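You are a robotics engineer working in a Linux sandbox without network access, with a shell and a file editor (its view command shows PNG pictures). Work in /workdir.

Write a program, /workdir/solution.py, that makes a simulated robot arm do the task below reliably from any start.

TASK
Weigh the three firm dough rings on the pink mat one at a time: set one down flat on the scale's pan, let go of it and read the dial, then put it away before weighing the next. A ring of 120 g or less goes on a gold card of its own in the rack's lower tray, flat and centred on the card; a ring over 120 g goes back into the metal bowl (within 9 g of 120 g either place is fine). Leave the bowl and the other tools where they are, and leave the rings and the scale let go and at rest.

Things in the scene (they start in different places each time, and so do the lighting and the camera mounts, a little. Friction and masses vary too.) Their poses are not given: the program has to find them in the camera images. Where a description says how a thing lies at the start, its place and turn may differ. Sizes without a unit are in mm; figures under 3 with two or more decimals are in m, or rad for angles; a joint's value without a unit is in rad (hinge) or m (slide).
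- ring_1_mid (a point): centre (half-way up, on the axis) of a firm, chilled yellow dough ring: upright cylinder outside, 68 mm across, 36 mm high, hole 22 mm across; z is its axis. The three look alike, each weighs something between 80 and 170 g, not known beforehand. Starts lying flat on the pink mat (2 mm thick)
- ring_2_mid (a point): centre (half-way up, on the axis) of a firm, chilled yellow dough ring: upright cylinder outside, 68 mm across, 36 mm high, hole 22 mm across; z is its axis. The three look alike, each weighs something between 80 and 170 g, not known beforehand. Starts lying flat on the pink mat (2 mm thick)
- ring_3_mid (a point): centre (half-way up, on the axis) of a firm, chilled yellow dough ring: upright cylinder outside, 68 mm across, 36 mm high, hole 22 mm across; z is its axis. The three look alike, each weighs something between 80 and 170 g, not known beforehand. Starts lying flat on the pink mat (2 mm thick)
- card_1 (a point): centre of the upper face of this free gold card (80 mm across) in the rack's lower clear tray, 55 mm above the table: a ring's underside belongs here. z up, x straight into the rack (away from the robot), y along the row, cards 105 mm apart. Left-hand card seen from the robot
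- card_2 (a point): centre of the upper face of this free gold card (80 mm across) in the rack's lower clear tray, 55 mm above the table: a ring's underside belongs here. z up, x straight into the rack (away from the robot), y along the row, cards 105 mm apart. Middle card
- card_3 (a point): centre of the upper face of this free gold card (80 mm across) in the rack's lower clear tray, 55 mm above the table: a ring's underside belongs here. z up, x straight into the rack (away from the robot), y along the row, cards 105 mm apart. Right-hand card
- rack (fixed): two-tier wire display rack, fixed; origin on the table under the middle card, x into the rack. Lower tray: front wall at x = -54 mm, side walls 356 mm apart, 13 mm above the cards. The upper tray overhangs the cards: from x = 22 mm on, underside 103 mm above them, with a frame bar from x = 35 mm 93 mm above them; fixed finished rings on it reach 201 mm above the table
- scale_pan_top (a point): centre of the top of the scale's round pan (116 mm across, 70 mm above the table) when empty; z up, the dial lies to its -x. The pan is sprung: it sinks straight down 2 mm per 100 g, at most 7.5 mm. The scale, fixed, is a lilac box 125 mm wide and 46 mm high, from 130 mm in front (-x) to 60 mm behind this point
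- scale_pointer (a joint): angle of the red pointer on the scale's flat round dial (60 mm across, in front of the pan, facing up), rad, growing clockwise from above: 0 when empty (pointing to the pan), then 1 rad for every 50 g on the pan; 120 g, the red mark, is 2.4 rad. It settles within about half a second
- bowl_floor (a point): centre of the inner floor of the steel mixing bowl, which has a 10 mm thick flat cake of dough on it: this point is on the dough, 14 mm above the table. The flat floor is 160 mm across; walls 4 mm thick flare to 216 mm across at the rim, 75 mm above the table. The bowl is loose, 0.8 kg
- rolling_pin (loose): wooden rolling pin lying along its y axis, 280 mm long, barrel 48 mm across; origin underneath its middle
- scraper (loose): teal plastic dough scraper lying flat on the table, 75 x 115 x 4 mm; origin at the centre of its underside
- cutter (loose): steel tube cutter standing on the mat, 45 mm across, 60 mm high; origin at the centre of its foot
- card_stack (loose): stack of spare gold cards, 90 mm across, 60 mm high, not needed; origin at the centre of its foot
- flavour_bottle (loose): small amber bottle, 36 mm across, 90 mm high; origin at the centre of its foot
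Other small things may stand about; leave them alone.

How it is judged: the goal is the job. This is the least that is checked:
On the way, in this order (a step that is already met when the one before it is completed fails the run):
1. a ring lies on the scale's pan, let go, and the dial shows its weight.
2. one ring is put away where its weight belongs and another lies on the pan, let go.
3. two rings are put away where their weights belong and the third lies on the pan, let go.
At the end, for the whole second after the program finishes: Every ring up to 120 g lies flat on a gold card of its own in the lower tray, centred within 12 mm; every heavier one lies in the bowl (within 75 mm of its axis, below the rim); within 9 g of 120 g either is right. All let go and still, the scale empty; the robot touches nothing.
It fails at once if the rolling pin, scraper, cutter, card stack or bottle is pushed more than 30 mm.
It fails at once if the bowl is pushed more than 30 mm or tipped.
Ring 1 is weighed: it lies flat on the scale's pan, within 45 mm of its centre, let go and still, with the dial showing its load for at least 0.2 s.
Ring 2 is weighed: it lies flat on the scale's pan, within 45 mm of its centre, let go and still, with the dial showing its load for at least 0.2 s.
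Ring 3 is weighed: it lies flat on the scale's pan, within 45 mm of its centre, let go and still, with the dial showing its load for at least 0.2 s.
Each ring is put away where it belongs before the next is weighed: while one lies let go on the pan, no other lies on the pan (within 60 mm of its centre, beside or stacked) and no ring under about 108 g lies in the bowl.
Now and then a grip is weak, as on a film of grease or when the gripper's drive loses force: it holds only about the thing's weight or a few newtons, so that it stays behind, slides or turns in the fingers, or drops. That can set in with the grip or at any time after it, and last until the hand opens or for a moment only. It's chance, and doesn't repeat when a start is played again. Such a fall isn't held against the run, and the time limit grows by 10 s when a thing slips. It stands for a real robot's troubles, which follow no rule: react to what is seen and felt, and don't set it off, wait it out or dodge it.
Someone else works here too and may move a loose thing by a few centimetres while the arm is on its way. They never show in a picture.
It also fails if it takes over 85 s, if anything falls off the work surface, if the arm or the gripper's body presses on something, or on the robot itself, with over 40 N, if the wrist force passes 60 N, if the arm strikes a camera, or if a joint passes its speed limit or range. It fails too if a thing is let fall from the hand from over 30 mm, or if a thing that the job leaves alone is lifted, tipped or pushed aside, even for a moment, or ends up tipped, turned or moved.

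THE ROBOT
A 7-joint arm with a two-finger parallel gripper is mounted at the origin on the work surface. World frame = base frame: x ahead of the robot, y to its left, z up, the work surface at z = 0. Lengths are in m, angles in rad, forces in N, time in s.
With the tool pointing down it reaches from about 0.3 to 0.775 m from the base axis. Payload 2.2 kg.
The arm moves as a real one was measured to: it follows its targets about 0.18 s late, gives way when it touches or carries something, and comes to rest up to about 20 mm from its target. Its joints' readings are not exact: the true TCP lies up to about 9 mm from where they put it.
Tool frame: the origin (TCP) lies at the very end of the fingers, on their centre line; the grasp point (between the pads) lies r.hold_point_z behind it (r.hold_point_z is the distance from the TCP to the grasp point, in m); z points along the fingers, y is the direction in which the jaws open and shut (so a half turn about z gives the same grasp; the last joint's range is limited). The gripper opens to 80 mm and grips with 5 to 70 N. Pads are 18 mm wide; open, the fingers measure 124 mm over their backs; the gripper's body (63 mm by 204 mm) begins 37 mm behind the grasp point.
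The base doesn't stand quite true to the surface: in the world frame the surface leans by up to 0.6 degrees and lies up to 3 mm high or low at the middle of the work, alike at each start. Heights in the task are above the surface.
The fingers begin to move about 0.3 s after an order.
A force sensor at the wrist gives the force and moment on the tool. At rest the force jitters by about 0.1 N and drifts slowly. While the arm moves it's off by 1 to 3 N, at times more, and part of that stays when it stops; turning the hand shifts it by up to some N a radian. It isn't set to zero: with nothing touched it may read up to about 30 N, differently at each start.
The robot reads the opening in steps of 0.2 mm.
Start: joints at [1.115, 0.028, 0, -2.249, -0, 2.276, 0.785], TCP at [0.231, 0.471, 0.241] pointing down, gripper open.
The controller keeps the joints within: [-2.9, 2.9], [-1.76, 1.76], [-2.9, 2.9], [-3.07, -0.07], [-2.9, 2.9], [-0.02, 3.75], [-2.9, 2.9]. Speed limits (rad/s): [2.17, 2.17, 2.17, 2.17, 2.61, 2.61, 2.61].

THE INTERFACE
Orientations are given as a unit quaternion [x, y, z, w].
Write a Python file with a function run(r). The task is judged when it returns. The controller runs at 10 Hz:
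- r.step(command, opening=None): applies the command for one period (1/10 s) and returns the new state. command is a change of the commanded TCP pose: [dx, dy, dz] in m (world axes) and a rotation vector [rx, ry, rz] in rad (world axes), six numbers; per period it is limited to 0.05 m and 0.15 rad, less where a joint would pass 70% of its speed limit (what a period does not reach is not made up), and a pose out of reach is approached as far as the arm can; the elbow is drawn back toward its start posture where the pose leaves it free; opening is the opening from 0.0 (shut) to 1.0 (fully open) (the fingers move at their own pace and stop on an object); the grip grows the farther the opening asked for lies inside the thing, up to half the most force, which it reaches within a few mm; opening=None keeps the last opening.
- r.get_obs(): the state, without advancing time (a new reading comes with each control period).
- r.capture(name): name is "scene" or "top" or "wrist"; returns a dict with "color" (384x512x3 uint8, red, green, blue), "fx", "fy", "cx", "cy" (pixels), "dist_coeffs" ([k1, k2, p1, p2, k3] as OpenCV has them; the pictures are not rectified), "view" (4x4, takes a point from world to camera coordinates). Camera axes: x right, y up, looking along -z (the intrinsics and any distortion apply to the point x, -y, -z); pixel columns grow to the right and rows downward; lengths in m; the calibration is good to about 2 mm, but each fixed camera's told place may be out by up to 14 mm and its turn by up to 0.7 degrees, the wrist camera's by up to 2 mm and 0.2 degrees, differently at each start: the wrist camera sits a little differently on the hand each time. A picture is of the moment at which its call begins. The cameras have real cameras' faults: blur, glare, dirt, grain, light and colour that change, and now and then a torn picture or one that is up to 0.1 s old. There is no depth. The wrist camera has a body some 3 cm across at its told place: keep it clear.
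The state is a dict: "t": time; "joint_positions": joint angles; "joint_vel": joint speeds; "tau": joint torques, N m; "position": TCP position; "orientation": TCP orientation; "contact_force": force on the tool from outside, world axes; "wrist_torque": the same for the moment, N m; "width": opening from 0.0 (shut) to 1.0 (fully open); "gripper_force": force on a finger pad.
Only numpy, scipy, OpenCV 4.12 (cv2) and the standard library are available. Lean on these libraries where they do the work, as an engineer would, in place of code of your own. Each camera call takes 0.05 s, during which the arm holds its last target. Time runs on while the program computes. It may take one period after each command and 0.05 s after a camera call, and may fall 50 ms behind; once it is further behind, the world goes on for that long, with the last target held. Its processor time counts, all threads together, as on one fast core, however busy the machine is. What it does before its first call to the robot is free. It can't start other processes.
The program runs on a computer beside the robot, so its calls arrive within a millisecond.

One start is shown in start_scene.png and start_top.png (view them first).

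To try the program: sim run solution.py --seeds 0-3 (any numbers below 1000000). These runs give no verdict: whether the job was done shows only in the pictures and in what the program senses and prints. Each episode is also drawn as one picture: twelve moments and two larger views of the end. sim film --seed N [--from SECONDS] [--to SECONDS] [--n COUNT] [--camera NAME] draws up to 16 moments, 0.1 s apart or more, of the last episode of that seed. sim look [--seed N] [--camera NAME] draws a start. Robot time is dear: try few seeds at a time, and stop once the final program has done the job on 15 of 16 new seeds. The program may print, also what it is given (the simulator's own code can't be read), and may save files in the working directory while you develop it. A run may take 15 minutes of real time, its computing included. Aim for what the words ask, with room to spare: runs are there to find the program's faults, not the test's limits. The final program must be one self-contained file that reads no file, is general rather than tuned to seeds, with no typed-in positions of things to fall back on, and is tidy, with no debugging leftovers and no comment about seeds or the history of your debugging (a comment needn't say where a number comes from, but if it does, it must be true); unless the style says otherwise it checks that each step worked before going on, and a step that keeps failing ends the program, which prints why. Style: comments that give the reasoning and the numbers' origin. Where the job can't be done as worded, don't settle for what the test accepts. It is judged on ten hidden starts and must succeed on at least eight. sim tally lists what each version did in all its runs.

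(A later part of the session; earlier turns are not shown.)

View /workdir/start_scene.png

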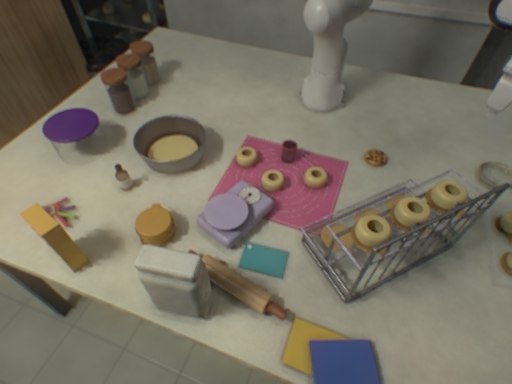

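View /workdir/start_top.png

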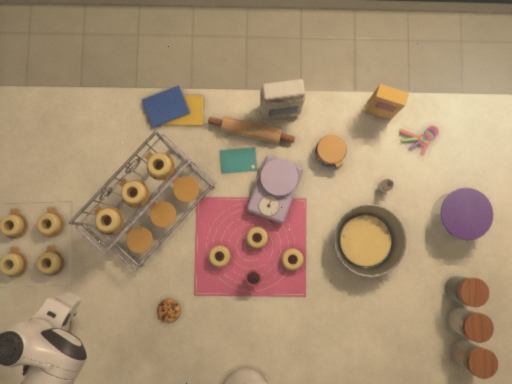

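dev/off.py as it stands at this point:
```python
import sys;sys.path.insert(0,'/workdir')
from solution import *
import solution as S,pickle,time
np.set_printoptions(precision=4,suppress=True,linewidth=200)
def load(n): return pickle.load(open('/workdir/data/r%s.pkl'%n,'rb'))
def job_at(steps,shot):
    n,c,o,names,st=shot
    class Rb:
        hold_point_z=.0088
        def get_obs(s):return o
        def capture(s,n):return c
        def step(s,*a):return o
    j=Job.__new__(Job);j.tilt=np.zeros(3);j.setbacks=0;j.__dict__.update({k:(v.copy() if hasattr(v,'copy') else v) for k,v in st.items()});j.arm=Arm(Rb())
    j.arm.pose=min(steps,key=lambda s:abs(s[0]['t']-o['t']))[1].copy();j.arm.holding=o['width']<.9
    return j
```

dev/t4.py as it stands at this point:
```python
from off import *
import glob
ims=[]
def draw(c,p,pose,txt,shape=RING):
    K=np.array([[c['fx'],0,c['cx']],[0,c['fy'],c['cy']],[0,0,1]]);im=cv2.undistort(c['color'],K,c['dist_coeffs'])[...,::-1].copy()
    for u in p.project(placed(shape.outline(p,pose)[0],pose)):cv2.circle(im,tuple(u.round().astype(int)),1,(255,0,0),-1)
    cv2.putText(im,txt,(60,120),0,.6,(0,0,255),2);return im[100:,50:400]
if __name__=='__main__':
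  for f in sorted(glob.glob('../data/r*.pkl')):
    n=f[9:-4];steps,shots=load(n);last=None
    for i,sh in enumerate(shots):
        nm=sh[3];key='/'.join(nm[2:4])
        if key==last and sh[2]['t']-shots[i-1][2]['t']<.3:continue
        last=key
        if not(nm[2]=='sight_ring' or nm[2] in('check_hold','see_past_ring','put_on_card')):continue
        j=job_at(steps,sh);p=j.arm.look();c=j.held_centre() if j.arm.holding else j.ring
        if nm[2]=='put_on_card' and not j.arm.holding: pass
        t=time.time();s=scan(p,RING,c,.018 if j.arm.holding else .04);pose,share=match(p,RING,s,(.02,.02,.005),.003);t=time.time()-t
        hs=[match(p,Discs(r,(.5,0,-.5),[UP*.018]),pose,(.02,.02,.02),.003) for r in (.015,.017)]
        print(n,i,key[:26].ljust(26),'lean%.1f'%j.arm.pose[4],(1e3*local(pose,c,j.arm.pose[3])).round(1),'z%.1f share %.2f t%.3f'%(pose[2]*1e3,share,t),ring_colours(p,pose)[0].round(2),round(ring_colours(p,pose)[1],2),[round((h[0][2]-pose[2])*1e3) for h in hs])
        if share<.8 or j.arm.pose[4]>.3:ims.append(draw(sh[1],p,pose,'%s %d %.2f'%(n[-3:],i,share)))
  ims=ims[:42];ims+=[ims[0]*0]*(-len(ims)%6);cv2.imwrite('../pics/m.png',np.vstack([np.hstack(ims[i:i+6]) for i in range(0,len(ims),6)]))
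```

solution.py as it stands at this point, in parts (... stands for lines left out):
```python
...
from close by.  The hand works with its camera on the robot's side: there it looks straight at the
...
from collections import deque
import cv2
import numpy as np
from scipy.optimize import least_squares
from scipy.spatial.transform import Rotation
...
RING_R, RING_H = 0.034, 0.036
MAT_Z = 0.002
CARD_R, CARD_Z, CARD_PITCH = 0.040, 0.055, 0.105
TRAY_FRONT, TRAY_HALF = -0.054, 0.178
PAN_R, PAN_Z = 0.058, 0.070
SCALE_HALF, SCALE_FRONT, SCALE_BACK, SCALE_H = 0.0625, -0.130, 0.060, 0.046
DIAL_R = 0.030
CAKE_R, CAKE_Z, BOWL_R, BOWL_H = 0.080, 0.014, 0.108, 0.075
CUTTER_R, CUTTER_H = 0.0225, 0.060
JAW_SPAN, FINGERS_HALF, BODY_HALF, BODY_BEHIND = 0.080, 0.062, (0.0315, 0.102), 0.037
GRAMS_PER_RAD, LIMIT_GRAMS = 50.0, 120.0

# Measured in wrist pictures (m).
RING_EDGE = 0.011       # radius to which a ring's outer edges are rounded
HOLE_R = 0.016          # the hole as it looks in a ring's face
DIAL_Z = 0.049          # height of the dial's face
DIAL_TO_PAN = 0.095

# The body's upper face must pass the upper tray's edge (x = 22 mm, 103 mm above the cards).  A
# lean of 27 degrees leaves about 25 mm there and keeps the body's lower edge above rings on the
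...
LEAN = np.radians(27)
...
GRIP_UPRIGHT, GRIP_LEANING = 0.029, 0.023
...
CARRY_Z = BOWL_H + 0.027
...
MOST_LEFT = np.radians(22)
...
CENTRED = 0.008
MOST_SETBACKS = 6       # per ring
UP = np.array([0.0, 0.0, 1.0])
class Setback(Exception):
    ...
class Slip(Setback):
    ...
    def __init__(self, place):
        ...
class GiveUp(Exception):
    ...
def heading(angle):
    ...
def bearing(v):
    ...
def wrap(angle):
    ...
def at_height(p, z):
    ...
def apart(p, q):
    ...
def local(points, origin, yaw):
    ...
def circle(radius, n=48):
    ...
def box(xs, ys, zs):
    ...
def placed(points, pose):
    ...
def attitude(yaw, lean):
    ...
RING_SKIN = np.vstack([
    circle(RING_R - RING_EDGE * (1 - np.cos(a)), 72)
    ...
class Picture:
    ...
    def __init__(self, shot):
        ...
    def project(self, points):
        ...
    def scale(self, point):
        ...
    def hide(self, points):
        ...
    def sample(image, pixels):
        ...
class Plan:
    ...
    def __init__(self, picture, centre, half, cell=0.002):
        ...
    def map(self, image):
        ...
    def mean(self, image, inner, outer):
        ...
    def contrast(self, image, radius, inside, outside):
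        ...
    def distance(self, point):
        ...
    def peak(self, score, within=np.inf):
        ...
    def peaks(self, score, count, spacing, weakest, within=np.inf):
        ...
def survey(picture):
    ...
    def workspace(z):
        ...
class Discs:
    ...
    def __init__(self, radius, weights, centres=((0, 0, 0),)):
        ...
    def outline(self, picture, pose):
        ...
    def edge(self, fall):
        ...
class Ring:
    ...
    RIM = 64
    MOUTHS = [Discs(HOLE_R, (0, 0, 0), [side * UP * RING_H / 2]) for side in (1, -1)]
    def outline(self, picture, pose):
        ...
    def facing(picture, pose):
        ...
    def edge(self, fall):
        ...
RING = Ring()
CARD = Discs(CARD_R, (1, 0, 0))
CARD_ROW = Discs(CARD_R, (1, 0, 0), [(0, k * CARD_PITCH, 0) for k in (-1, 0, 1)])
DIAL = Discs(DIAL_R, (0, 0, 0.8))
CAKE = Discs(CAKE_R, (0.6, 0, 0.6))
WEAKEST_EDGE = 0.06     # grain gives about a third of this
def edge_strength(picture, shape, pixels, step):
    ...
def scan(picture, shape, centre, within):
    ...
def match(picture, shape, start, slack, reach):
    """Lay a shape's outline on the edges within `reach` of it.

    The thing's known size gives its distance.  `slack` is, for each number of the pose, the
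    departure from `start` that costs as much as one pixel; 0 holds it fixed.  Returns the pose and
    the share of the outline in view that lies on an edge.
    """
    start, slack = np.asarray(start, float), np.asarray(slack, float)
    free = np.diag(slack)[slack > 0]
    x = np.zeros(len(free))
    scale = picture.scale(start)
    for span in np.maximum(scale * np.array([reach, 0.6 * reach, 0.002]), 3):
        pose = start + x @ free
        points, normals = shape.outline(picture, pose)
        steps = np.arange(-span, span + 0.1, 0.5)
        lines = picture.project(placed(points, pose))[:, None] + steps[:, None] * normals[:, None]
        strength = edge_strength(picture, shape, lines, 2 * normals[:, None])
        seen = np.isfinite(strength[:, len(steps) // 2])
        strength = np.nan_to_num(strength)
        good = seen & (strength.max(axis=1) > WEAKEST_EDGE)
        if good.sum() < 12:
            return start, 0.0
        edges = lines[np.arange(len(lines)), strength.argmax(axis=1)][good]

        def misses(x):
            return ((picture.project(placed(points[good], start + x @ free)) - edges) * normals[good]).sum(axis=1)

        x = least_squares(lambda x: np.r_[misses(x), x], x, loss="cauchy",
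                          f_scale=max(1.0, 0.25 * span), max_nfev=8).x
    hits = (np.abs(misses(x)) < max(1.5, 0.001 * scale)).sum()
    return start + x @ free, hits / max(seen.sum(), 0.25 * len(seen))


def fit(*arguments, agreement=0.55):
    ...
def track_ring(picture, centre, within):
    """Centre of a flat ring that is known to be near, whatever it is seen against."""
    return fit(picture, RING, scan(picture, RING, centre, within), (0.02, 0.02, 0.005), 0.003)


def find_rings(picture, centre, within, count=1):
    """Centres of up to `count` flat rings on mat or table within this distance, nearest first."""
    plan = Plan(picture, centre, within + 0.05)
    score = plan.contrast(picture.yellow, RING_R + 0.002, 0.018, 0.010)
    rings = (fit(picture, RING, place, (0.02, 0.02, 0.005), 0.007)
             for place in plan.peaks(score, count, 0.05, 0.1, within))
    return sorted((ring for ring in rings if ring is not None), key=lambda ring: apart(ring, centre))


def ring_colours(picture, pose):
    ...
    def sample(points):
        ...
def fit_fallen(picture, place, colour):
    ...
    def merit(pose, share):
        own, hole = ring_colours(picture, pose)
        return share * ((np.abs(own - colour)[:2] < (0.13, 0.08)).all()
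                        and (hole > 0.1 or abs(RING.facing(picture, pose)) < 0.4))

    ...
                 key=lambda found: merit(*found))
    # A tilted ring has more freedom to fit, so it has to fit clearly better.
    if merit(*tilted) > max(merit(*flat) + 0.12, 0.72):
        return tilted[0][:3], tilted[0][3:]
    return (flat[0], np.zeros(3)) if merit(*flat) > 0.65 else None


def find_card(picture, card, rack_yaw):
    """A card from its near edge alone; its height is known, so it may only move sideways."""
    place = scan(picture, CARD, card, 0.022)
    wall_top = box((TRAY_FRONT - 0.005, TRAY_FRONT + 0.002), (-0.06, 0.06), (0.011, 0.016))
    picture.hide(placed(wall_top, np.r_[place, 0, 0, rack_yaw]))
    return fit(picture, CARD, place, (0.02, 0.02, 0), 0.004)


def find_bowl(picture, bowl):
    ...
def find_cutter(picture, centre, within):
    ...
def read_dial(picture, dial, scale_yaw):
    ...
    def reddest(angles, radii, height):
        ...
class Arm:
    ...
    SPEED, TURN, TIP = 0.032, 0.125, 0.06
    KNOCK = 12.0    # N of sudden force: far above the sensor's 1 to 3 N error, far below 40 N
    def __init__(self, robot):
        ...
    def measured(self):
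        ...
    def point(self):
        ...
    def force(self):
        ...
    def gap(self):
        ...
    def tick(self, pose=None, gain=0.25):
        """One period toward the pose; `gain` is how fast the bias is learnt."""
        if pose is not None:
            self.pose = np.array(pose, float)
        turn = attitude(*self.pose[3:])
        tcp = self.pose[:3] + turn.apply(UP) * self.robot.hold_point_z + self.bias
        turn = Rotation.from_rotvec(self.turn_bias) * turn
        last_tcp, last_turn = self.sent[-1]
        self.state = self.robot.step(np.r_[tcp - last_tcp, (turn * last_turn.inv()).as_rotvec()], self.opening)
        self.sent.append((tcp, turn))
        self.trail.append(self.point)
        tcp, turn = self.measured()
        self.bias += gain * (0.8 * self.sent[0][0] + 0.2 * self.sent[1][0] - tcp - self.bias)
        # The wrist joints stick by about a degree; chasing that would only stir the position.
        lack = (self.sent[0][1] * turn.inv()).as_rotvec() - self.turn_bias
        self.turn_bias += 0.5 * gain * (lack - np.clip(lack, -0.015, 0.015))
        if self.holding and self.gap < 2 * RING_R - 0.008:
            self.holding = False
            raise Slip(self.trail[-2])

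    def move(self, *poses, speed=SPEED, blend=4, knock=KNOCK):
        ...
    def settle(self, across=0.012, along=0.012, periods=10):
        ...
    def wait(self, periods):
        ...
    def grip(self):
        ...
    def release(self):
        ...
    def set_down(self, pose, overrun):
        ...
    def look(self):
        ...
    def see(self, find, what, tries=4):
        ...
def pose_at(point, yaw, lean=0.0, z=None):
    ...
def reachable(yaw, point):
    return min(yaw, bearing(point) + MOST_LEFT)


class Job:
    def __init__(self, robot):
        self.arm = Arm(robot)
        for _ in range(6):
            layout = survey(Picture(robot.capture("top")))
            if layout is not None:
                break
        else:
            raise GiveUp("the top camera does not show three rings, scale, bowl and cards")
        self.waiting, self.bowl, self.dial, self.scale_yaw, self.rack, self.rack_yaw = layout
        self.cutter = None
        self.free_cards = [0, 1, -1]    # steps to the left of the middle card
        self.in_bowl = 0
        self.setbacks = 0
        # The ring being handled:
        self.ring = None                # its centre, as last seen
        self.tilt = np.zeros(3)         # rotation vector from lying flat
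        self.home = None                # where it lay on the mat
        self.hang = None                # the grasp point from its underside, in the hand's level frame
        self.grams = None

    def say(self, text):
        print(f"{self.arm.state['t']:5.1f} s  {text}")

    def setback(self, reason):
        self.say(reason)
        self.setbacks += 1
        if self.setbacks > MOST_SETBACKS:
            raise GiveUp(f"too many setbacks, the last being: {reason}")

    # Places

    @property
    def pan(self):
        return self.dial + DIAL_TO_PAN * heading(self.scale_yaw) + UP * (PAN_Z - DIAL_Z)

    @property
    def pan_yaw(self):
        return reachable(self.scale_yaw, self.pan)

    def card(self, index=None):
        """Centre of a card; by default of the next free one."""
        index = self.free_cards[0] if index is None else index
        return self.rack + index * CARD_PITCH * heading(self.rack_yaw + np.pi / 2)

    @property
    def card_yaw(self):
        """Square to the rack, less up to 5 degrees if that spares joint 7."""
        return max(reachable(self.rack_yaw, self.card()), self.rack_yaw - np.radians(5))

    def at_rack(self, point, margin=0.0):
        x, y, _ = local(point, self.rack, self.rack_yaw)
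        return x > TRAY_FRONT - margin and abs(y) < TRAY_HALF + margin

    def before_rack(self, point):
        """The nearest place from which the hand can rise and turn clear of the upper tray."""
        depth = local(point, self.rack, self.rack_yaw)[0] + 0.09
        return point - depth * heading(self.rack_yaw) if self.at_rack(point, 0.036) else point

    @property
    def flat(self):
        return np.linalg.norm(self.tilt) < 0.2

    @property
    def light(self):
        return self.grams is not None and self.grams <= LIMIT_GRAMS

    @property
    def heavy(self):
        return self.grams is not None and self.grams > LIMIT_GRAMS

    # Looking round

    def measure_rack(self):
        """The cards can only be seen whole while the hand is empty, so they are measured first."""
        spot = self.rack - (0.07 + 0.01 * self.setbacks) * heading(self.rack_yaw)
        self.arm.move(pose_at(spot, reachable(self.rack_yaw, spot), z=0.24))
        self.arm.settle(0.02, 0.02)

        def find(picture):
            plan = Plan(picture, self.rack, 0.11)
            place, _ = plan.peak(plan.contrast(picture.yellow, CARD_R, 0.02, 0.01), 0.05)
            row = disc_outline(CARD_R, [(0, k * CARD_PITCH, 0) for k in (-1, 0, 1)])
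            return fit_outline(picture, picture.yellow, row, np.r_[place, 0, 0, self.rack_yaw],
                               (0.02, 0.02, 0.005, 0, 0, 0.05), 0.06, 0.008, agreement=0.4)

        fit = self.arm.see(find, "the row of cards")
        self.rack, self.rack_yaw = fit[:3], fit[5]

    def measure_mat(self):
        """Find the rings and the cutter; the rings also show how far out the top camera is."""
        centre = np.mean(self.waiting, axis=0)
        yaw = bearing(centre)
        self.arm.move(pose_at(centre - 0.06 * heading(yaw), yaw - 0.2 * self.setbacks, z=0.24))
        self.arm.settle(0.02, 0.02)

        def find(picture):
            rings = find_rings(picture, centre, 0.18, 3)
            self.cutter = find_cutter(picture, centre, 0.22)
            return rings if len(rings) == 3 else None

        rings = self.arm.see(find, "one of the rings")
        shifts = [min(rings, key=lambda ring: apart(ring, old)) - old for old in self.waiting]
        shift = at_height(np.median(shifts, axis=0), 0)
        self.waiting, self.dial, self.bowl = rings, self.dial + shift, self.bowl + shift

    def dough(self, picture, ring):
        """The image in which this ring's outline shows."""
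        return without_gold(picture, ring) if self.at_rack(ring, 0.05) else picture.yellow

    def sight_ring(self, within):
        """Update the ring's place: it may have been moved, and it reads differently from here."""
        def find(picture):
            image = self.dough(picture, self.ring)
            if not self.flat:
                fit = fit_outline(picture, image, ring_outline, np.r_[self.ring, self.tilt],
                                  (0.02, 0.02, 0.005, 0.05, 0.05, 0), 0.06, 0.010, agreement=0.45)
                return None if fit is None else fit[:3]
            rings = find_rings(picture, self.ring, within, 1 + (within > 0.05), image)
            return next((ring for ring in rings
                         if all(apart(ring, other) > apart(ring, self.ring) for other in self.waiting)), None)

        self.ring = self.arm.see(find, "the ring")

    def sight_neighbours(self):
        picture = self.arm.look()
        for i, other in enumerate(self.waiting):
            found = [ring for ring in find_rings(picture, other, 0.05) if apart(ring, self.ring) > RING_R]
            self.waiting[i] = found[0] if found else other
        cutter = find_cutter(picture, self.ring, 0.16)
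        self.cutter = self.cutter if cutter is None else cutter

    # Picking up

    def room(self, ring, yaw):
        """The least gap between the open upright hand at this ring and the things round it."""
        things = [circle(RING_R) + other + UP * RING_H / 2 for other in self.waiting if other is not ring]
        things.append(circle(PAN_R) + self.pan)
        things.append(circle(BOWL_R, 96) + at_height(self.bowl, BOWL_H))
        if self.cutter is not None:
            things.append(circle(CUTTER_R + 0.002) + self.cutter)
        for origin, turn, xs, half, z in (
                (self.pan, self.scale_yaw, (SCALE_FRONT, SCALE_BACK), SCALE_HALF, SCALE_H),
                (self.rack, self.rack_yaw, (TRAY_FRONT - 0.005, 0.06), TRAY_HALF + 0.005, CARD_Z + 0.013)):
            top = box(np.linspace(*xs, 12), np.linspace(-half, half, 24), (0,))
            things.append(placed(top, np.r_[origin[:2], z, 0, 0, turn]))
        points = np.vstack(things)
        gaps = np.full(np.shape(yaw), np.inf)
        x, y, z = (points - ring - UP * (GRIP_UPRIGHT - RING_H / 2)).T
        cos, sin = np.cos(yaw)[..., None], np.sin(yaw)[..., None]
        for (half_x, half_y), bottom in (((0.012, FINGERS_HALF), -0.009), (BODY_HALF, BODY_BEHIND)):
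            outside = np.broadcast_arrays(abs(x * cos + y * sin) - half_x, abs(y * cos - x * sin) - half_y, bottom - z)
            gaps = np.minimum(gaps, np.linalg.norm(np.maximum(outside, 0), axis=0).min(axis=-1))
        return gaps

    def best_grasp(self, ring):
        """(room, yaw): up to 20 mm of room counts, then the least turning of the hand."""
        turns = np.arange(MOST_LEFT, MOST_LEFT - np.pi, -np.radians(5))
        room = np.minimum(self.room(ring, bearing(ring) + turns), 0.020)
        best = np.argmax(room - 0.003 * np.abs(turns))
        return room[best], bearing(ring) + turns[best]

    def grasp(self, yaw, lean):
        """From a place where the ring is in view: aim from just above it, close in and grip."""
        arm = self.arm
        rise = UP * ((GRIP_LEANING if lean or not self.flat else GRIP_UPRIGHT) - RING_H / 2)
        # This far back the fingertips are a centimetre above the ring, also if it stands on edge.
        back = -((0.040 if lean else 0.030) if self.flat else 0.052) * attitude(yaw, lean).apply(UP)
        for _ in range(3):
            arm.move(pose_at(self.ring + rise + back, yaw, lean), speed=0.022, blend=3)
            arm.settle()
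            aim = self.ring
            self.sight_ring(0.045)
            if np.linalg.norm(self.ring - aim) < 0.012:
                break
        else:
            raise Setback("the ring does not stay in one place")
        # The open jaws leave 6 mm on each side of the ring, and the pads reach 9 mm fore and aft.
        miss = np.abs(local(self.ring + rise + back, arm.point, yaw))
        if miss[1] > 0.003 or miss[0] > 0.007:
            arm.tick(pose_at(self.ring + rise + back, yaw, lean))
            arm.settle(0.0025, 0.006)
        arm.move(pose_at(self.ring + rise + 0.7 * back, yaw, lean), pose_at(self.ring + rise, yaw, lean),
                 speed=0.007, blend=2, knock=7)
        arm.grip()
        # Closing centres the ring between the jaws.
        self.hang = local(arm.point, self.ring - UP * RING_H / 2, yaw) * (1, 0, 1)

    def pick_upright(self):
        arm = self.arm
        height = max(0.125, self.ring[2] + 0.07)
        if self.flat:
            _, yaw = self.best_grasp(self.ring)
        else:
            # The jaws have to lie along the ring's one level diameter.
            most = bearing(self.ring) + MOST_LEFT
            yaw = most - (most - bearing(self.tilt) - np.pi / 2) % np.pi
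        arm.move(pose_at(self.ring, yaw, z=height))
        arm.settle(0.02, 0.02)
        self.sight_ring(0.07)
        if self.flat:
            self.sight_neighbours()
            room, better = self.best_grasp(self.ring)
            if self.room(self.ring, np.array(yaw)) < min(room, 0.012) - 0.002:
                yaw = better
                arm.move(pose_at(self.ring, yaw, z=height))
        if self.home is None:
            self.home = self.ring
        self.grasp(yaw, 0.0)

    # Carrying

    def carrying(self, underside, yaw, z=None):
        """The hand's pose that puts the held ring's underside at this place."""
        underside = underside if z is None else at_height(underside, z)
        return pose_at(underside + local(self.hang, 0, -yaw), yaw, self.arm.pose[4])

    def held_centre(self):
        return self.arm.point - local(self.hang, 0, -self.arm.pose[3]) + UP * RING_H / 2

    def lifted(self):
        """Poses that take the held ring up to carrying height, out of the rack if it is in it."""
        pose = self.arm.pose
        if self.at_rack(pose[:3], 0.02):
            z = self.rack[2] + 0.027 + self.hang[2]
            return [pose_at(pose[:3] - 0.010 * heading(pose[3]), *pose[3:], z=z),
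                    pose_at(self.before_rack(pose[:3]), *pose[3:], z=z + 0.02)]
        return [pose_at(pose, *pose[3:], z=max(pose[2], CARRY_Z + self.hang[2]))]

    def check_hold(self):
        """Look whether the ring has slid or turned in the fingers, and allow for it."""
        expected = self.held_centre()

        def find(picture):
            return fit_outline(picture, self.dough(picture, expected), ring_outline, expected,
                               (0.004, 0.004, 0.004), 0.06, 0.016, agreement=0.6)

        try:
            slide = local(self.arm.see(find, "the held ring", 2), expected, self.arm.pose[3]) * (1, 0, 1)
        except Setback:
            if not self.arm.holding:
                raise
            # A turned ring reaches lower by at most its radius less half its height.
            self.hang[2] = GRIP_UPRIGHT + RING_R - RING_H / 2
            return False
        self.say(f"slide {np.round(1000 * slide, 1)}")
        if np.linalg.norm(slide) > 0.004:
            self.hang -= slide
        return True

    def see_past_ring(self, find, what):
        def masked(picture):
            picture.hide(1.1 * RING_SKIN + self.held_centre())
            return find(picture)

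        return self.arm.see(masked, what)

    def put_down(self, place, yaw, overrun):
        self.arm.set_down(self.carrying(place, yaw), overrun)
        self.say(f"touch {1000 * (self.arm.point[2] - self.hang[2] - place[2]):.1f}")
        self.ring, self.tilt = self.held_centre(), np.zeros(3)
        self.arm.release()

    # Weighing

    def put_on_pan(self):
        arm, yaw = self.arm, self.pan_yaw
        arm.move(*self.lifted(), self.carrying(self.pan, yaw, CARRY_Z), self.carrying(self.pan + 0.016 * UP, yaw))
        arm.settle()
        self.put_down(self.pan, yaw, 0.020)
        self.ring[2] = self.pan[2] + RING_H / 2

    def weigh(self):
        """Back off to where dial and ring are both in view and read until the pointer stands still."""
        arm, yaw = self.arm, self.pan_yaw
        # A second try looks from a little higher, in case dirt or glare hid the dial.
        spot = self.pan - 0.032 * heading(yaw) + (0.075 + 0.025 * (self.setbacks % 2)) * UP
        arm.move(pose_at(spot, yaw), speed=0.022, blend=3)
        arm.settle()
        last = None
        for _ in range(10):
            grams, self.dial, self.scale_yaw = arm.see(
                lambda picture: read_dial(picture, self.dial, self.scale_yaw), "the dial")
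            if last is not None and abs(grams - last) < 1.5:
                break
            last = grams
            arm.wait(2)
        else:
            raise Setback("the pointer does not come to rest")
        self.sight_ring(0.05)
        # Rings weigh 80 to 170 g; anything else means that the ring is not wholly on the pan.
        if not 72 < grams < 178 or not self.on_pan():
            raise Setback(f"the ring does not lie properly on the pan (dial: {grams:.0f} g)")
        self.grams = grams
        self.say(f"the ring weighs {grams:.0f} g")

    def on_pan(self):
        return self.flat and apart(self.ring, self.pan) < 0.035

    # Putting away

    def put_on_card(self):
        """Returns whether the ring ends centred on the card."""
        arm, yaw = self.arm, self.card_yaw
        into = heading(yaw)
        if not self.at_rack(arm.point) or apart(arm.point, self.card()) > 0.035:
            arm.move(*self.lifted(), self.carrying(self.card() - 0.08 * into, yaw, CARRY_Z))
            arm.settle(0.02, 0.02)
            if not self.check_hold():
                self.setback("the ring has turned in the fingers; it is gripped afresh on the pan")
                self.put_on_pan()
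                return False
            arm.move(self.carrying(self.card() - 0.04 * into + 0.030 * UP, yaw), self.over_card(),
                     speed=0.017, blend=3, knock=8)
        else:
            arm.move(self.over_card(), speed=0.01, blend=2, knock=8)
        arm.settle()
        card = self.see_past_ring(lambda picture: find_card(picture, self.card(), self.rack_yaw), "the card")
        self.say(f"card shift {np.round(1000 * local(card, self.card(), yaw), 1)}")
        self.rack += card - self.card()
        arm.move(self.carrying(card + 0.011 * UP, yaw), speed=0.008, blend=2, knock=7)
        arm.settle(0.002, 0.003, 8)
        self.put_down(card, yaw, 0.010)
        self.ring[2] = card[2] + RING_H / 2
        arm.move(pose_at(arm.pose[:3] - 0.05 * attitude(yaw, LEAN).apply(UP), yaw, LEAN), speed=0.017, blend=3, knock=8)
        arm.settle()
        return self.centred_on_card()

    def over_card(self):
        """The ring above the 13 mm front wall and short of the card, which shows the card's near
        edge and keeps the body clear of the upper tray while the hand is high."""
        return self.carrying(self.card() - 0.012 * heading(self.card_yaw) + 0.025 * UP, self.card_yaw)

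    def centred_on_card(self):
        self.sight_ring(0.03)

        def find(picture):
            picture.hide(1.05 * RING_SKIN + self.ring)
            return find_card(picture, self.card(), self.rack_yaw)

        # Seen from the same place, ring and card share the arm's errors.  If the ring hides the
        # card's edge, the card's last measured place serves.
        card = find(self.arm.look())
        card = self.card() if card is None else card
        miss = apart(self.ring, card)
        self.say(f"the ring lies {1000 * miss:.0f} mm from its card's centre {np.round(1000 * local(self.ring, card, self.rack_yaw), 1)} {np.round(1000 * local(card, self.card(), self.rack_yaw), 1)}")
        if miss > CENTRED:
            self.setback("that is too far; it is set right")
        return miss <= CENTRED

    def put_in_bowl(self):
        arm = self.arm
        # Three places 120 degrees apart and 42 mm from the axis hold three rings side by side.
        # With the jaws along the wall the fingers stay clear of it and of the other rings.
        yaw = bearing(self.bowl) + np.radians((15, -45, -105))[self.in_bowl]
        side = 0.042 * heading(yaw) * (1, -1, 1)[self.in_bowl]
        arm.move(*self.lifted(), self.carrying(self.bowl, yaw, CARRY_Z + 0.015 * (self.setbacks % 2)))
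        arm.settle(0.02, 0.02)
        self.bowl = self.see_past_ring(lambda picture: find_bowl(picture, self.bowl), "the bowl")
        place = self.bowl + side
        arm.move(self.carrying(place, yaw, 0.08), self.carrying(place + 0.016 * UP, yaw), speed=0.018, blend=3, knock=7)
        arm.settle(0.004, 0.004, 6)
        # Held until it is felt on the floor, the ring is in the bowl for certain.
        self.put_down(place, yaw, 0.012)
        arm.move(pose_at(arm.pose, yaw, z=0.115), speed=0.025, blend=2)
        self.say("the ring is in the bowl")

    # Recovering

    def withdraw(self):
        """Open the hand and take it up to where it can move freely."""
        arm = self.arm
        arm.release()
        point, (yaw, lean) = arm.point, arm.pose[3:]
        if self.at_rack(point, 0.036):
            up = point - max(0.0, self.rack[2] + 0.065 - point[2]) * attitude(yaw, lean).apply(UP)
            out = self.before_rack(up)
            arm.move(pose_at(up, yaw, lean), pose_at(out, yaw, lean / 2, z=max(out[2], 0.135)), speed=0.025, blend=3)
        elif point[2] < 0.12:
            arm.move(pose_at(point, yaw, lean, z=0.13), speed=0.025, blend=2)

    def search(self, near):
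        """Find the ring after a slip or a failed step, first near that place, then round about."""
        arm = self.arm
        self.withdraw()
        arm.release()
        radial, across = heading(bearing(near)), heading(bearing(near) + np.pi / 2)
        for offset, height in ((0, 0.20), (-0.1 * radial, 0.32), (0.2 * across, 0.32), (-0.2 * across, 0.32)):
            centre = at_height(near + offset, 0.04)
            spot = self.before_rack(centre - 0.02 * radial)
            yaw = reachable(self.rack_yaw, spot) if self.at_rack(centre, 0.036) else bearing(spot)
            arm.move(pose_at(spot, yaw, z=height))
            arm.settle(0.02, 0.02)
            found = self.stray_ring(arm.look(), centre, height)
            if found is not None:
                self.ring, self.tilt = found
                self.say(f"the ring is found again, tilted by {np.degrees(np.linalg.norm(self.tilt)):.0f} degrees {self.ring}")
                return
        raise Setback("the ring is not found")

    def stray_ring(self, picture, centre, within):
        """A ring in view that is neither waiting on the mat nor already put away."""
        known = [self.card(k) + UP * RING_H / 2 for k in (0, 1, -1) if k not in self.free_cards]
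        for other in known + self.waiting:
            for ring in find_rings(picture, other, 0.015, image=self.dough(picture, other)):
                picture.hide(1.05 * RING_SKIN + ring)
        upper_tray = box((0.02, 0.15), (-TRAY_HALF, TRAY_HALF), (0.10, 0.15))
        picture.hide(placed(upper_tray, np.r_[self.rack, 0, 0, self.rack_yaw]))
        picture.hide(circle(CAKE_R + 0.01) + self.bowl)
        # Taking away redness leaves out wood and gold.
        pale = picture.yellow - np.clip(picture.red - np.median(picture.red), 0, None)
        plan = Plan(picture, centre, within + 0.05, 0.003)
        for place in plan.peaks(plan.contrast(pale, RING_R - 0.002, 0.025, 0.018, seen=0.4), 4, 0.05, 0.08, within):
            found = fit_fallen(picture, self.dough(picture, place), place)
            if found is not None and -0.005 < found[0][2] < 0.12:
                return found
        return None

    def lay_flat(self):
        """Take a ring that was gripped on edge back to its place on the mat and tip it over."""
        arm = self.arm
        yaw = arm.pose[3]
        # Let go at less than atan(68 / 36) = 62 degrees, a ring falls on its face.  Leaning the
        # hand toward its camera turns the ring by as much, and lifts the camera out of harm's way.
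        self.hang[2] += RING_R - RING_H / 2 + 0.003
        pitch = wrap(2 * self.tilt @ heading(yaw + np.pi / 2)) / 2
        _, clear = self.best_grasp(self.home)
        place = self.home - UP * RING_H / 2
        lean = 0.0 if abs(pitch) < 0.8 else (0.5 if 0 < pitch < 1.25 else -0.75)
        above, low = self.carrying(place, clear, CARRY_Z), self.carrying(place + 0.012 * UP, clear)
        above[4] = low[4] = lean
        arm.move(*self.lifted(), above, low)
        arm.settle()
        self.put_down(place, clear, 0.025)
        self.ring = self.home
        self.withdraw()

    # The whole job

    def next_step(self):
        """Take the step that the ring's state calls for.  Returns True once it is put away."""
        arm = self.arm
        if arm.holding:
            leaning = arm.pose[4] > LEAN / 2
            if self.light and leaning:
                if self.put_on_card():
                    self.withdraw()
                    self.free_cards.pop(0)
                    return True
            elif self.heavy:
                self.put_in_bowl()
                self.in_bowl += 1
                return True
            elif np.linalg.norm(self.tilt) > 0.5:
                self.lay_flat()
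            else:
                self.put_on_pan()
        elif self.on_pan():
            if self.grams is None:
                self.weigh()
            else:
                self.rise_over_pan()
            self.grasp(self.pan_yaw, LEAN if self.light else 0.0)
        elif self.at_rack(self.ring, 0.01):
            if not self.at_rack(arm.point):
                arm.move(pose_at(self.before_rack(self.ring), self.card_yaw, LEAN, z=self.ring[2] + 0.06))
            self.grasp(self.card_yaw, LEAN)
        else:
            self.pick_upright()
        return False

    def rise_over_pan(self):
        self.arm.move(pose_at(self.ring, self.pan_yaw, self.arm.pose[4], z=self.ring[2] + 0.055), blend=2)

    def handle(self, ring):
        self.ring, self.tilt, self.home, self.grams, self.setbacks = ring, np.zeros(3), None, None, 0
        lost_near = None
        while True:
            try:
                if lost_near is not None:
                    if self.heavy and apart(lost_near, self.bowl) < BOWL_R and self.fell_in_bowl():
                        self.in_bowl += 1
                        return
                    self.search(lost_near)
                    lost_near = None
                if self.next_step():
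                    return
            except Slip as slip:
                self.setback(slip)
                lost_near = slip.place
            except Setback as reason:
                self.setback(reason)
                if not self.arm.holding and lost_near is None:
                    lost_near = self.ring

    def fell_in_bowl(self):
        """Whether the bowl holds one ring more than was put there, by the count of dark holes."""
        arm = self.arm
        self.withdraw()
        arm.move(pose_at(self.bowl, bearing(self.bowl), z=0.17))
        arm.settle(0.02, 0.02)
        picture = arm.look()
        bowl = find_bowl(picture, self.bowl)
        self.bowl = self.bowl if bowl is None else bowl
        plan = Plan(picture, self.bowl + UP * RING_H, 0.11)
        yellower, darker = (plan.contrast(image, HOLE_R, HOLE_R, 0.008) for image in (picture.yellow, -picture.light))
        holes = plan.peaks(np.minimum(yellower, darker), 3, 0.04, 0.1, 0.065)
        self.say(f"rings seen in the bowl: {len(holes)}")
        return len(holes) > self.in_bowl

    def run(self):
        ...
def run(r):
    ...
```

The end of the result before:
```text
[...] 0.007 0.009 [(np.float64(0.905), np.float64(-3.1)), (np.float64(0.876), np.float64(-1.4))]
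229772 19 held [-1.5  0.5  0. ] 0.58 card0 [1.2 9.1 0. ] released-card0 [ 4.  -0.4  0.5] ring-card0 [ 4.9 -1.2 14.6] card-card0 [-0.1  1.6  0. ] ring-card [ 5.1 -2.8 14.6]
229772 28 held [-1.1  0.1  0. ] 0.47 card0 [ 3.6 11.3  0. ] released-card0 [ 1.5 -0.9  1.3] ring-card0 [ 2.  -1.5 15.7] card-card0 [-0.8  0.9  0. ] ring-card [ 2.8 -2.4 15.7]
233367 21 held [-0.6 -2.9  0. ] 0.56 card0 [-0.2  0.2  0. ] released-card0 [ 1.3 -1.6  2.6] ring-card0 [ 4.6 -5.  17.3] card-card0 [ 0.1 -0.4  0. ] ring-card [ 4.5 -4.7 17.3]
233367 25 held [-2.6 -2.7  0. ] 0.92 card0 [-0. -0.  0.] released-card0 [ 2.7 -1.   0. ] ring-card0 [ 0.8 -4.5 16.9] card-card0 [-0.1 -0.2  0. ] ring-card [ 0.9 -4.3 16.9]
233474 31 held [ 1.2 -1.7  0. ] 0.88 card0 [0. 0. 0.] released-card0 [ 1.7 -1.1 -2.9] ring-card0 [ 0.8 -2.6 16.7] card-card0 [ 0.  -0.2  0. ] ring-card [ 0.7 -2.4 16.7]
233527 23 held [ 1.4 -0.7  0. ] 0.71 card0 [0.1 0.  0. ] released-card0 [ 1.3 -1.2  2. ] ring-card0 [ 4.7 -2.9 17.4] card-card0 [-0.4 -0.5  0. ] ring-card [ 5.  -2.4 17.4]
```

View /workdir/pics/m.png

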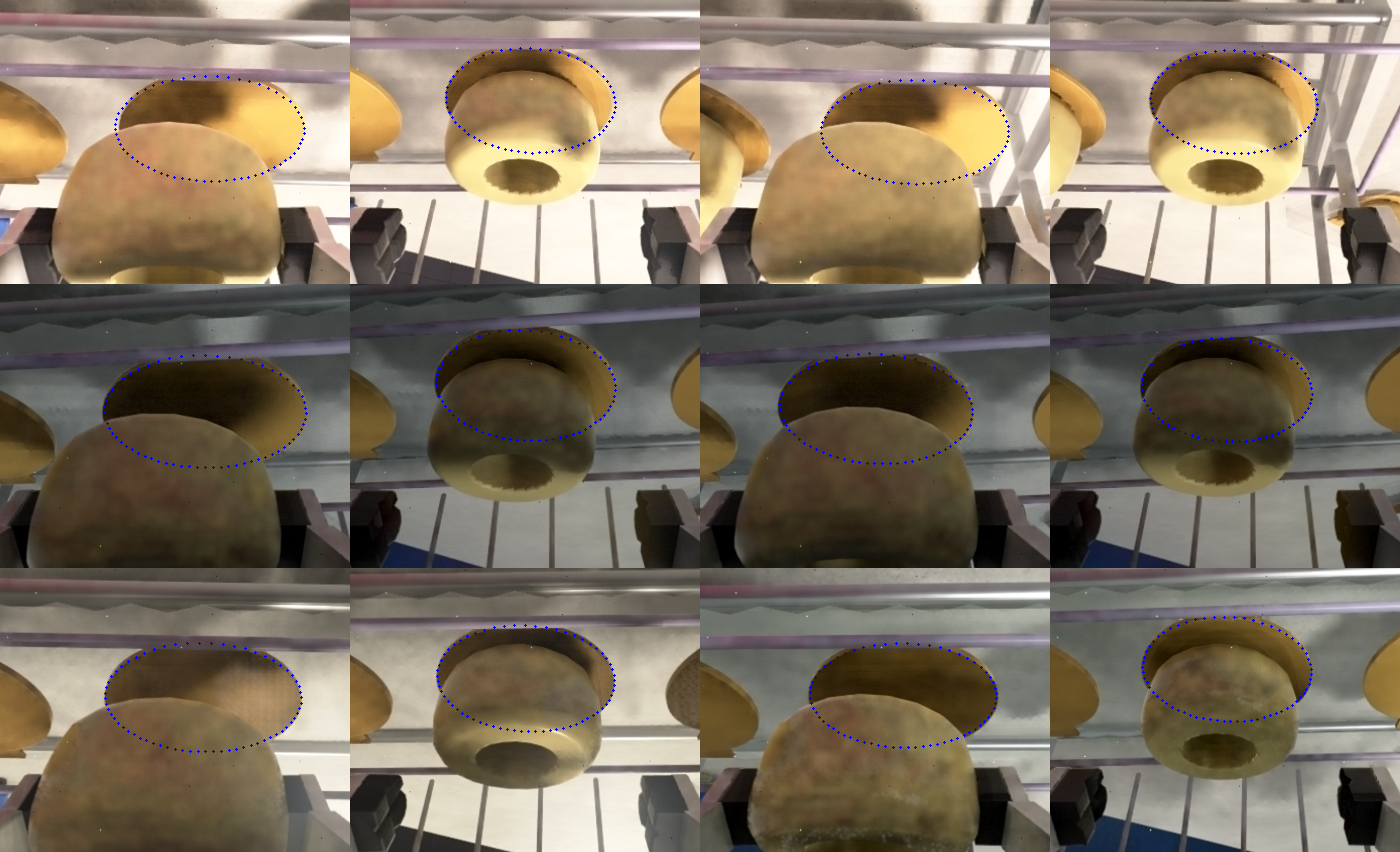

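```bash
cd /workdir; python3 - <<'E'
s=open('solution.py').read()
def rep(a,b):
    global s
    assert s.count(a)==1,(s.count(a),a);s=s.replace(a,b)
def cut(a,b,new):
    global s
    i=s.index(a);j=s.index(b,i);s=s[:i]+new+s[j:]
rep("RING_EDGE = 0.011       #","RING_EDGE = 0.0085      #")
rep("""departure from `start` that costs as much as one pixel; 0 holds it fixed.  Returns the pose and
    the share of the outline in view that lies on an edge.""","""departure from `start` that costs as much as one pixel (0 holds it fixed), or a list of such
    departures as vectors.  Returns the pose and the share of the outline in view that lies on an edge.""")
rep("free = np.diag(slack)[slack > 0]","free = slack if slack.ndim == 2 else np.diag(slack)[slack > 0]")
rep("(0.13, 0.08)","(0.13, 0.11)")
rep("def find_card(picture, card, rack_yaw):\n    \"\"\"A card from its near edge alone; its height is known, so it may only move sideways.\"\"\"","def find_card(picture, card, rack_yaw, height_slack):\n    \"\"\"A card of which a ring hides all but the near edge.\"\"\"")
rep("(0.02, 0.02, 0), 0.004)","(0.02, 0.02, height_slack), 0.004)")
rep("if self.holding and self.gap < 2 * RING_R - 0.008:","if self.holding and self.gap < 2 * RING_R - 0.008 and self.state[\"gripper_force\"] < 1:")
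cut("            row = disc_outline(","\n    def measure_mat","""            return fit(picture, CARD_ROW, np.r_[place, 0, 0, self.rack_yaw],
                       (0.02, 0.02, 0.005, 0, 0, 0.05), 0.008, agreement=0.4)

        row = self.arm.see(find, "the row of cards")
        self.rack, self.rack_yaw = row[:3], row[5]
""")
rep("""            return rings if len(rings) == 3 else None
""","""            if len(rings) < 3:
                return None
            self.colour = np.median([ring_colours(picture, ring)[0] for ring in rings], axis=0)
            return rings
""")
rep("        self.cutter = None\n","        self.cutter = None\n        self.colour = None              # of the dough, as the wrist camera sees it\n")
cut("    def dough(self","    def sight_neighbours",'''    def sight_ring(self, within):
        """Update the ring's place: it may have been moved, and it reads differently from here."""
        def find(picture):
            if not self.flat:
                pose = fit(picture, RING, np.r_[self.ring, self.tilt], (0.02, 0.02, 0.005, 0.05, 0.05, 0), 0.010,
                           agreement=0.5)
                return None if pose is None else pose[:3]
            ring = track_ring(picture, self.ring, min(within, 0.03))
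            rings = find_rings(picture, self.ring, within, 2) if ring is None else [ring]
            return next((ring for ring in rings
                         if all(apart(ring, other) > apart(ring, self.ring) for other in self.waiting)), None)

        self.ring = self.arm.see(find, "the ring")

''')
rep("return fit(picture, RING, scan(picture, RING, centre, within), (0.02, 0.02, 0.005), 0.003)","return fit(picture, RING, scan(picture, RING, centre, within), (0.02, 0.02, 0.005), 0.003, agreement=0.6)")
rep("rings = (fit(picture, RING, place, (0.02, 0.02, 0.005), 0.007)","rings = (fit(picture, RING, place, (0.02, 0.02, 0.005), 0.007, agreement=0.6)")
cut("    def check_hold","    def see_past_ring",'''    def check_hold(self):
        """Look how far the ring has slid down in the fingers, and allow for it.  Where it seems to
        lie off the middle of the jaws, that is the camera mount's error, and is allowed for too."""
        picture, expected, yaw = self.arm.look(), self.held_centre(), self.arm.pose[3]
        ways = 0.005 * np.array([UP, heading(yaw + np.pi / 2)])
        matches = [match(picture, RING, expected - drop * UP, ways, 0.004) for drop in (0, 0.005, 0.010, 0.015)]
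        # A ring that has not moved is much the likeliest.
        ring, share = matches[0] if matches[0][1] > 0.6 else max(matches, key=lambda found: found[1])
        self.say(f"slide {np.round(1000 * local(ring, expected, yaw), 1)} {share:.2f}")
        if share > 0.5:
            self.hang -= local(ring, expected, yaw)

''')
cut("    def put_on_card","    def over_card",'''    def put_on_card(self):
        arm, yaw = self.arm, self.card_yaw
        into = heading(yaw)
        if self.at_rack(arm.point) and apart(arm.point, self.card()) < 0.035:
            arm.move(self.over_card(), speed=0.01, blend=2, knock=8)
            arm.settle()
            self.check_hold()
        else:
            arm.move(*self.lifted(), self.carrying(self.card() - 0.08 * into, yaw, CARRY_Z))
            arm.settle(0.02, 0.02)
            self.check_hold()
            arm.move(self.carrying(self.card() - 0.04 * into + 0.030 * UP, yaw), self.over_card(),
                     speed=0.017, blend=3, knock=8)
            arm.settle()
        card = self.see_past_ring(lambda picture: find_card(picture, self.card(), self.rack_yaw, 0.001), "the card")
        self.say(f"card shift {np.round(1000 * local(card, self.card(), yaw), 1)}")
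        self.rack += card - self.card()
        arm.move(self.carrying(card + 0.011 * UP, yaw), speed=0.008, blend=2, knock=7)
        arm.settle(0.002, 0.003, 8)
        self.put_down(card, yaw, 0.010)
        self.ring[2] = card[2] + RING_H / 2

''')
cut("    def centred_on_card","    def put_in_bowl",'''    def centred_on_card(self):
        """Look at a ring in the lower tray from just behind it."""
        arm, yaw = self.arm, self.card_yaw
        view = pose_at(self.ring - 0.055 * attitude(yaw, LEAN).apply(UP), yaw, LEAN)
        if not self.at_rack(arm.point):
            arm.move(pose_at(self.before_rack(view[:3]), yaw, LEAN))
        arm.move(view, speed=0.017, blend=3, knock=8)
        arm.settle()
        self.sight_ring(0.03)
        # Seen from the same place, ring and card share the arm's errors.  If the ring hides the
        # card's edge, the card's last measured place serves.
        picture = arm.look()
        picture.hide(1.05 * RING_SKIN + self.ring)
        card = find_card(picture, at_height(self.card(), self.ring[2] - RING_H / 2), self.rack_yaw, 0)
        miss = apart(self.ring, self.card() if card is None else card)
        self.say(f"the ring lies {1000 * miss:.0f} mm from its card's centre")
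        return self.flat and miss <= CENTRED and abs(self.ring[2] - RING_H / 2 - self.rack[2]) < 0.008

''')
cut("    def search(self","    def lay_flat",'''    def search(self, near):
        """Find the ring after a slip or a failed step, first near that place, then round about."""
        arm = self.arm
        self.withdraw()
        radial, across = heading(bearing(near)), heading(bearing(near) + np.pi / 2)
        for offset, height in ((0, 0.20), (-0.1 * radial, 0.32), (0.2 * across, 0.32), (-0.2 * across, 0.32)):
            centre = at_height(near + offset, 0.04)
            spot = self.before_rack(centre - 0.03 * radial)
            yaw = reachable(self.rack_yaw, spot) if self.at_rack(centre, 0.036) else bearing(spot)
            arm.move(pose_at(spot, yaw, z=height))
            arm.settle(0.02, 0.02)
            found = self.stray_ring(arm.look(), centre, height)
            if found is not None:
                break
        else:
            raise Setback("the ring is not found")
        self.ring, self.tilt = found
        self.say(f"the ring is found again, tilted by {np.degrees(np.linalg.norm(self.tilt)):.0f} degrees {self.ring}")
        if not self.on_pan() and any(apart(self.ring, other) < 0.1 for other in self.waiting):
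            self.grams = None       # it may have changed places with the other ring

    def stray_ring(self, picture, centre, within):
        """A ring in view and in safe reach that is neither waiting on the mat nor already put away."""
        known = [self.card(k) + UP * RING_H / 2 for k in (0, 1, -1) if k not in self.free_cards]
        for other in known + self.waiting:
            ring = track_ring(picture, other, 0.018)
            if ring is not None:
                picture.hide(1.05 * RING_SKIN + ring)
        upper_tray = box((0.03, 0.15), (-TRAY_HALF, TRAY_HALF), (0.10, 0.15))
        picture.hide(placed(upper_tray, np.r_[self.rack, 0, 0, self.rack_yaw]))
        picture.hide(circle(CAKE_R + 0.01) + self.bowl)
        plan = Plan(picture, centre, within + 0.05, 0.003)
        likeness = -np.minimum(np.hypot(picture.yellow - self.colour[0], picture.red - self.colour[1]), 0.3)
        for place in plan.peaks(plan.contrast(likeness, RING_R - 0.002, 0.025, 0.018), 4, 0.04, 0.04, within):
            found = fit_fallen(picture, place, self.colour)
            if found is not None and self.within_reach(found[0]):
                return found
        return None

    def within_reach(self, ring):
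        """Not behind or close beside the rack, nor under it, nor beyond the arm's reach."""
        if self.at_rack(ring, 0.0) or (self.at_rack(ring, 0.08) and local(ring, self.rack, self.rack_yaw)[0] > -0.03):
            return self.in_tray(ring) and local(ring, self.rack, self.rack_yaw)[0] < 0.035
        return 0.3 < np.hypot(*ring[:2]) < 0.775 and 0 < ring[2] < 0.12

    def in_tray(self, ring):
        return self.at_rack(ring, 0.01) and 0 < ring[2] - self.rack[2] < 0.05

''')
cut("    def lay_flat","    # The whole job",'''    def lay_flat(self):
        """Take a ring that was gripped on edge back to its place on the mat and tip it over."""
        arm = self.arm
        # Let go at less than atan(68 / 36) = 62 degrees, a ring falls on its face.  Leaning the
        # hand turns the ring by as much; toward its camera the hand can lean only so far.
        pitch = wrap(2 * (self.tilt @ heading(arm.pose[3] + np.pi / 2) + arm.pose[4])) / 2
        lean = 0.0 if abs(pitch) < 0.8 else (0.5 if 0 < pitch < 1.25 else -0.75)
        self.hang[2] = GRIP_LEANING - RING_H / 2 + np.hypot(RING_R, RING_H / 2)
        _, yaw = self.best_grasp(self.home)
        place = self.home - UP * RING_H / 2
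        above, low = self.carrying(place, yaw, CARRY_Z - 0.02), self.carrying(place + 0.012 * UP, yaw)
        above[4] = low[4] = lean
        arm.move(*self.lifted(), above, low)
        arm.settle()
        self.put_down(place, yaw, 0.025)
        self.ring = self.home
        self.withdraw()

''')
cut("    def next_step","    def handle",'''    def next_step(self):
        """Take the step that the ring's state calls for.  Returns True once it is put away."""
        arm = self.arm
        if arm.holding:
            if self.heavy:
                self.put_in_bowl()
                self.in_bowl += 1
                return True
            if np.linalg.norm(self.tilt) > 0.8:
                self.lay_flat()
            elif self.light and arm.pose[4] > LEAN / 2:
                self.put_on_card()
            else:
                self.put_on_pan()
        elif self.on_pan():
            if self.grams is None:
                self.weigh()
            else:
                arm.move(pose_at(self.ring, self.pan_yaw, arm.pose[4], z=self.ring[2] + 0.055), blend=2)
            self.grasp(self.pan_yaw, LEAN if self.light else 0.0)
        elif self.in_tray(self.ring):
            if self.centred_on_card():
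                self.withdraw()
                self.free_cards.pop(0)
                return True
            self.setback("the ring does not lie flat and centred on its card")
            self.grasp(self.card_yaw, LEAN)
        else:
            self.pick_upright()
        return False

''')
rep("""        holes = plan.peaks(""","""        holes = plan.peaks(""")
open('solution.py','w').write(s)
E
cd dev; cat > t6.py <<'E'
from off import *
import glob
for f in sorted(glob.glob('../data/r*.pkl')):
    n=f[9:-4];steps,shots=load(n)
    p=Picture(shots[2][1]);rs=find_rings(p,np.mean(shots[2][4]['waiting'],0),.18,3);col=np.median([ring_colours(p,r)[0] for r in rs],0);print(n,len(rs),col,find_cutter(p,np.mean(rs,0),.22))
    for i,sh in enumerate(shots):
        nm=sh[3]
        if nm[1]=='search' or (n=='233527' and i in(41,44)) or i==1:
            j=job_at(steps,sh);j.colour=col;t=time.time();r=j.stray_ring(j.arm.look(),at_height(j.arm.point,.04)+.04*heading(j.arm.pose[3]),.25);print('  ',i,nm[1],r,round(time.time()-t,2))
        if nm[2]=='check_hold' or (nm[3]=='put_on_card' and nm[2]=='see_past_ring'):
            job_at(steps,sh).check_hold()
E
python3 t6.py
```

```text
229772 3 [0.3668 0.0891 5.4686] [ 0.3712 -0.008   0.062 ]
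   1 see None 0.16
233168 3 [0.3551 0.1381 4.9047] [ 0.3732 -0.0485  0.062 ]
   1 see (array([0.4903, 0.1156, 0.0152]), array([0., 0., 0.])) 0.06
233367 3 [0.4118 0.1148 4.7366] [0.5565 0.1251 0.062 ]
   1 see None 0.04
 34.9 s  slide [ 0.  -1.4  0.7] 0.60
 36.1 s  slide [-0.  -2.9 -0.1] 0.56
 42.9 s  slide [ 0.  -3.  -1.3] 0.90
233474 3 [0.4338 0.1305 5.0985] [ 0.3524 -0.0072  0.062 ]
   1 see None 0.59
   6 search (array([0.5673, 0.002 , 0.0147]), array([0., 0., 0.])) 0.06
   18 search (array([0.4454, 0.0856, 0.0152]), array([0., 0., 0.])) 0.05
 48.9 s  slide [-0.  -1.   0.9] 0.73
 50.0 s  slide [ 0.  -1.5  1.2] 0.92
   35 search None 0.51
   40 search None 0.46
   41 search (array([0.5505, 0.264 , 0.0643]), array([0., 0., 0.])) 0.05
233527 3 [0.4038 0.0673 5.0628] [ 0.4    -0.0234  0.062 ]
   1 see None 0.05
 35.6 s  slide [ 0.  -0.1  0.2] 0.49
 36.7 s  slide [ 0.  -0.1  0.6] 0.67
   35 search (array([ 0.6619, -0.1087,  0.0783]), array([0., 0., 0.])) 0.19
   40 search (array([ 0.6622, -0.1087,  0.0779]), array([0., 0., 0.])) 0.17
   41 see None 0.26
   44 search None 0.54
   54 search (array([ 0.6622, -0.1086,  0.0782]), array([0., 0., 0.])) 0.17
```

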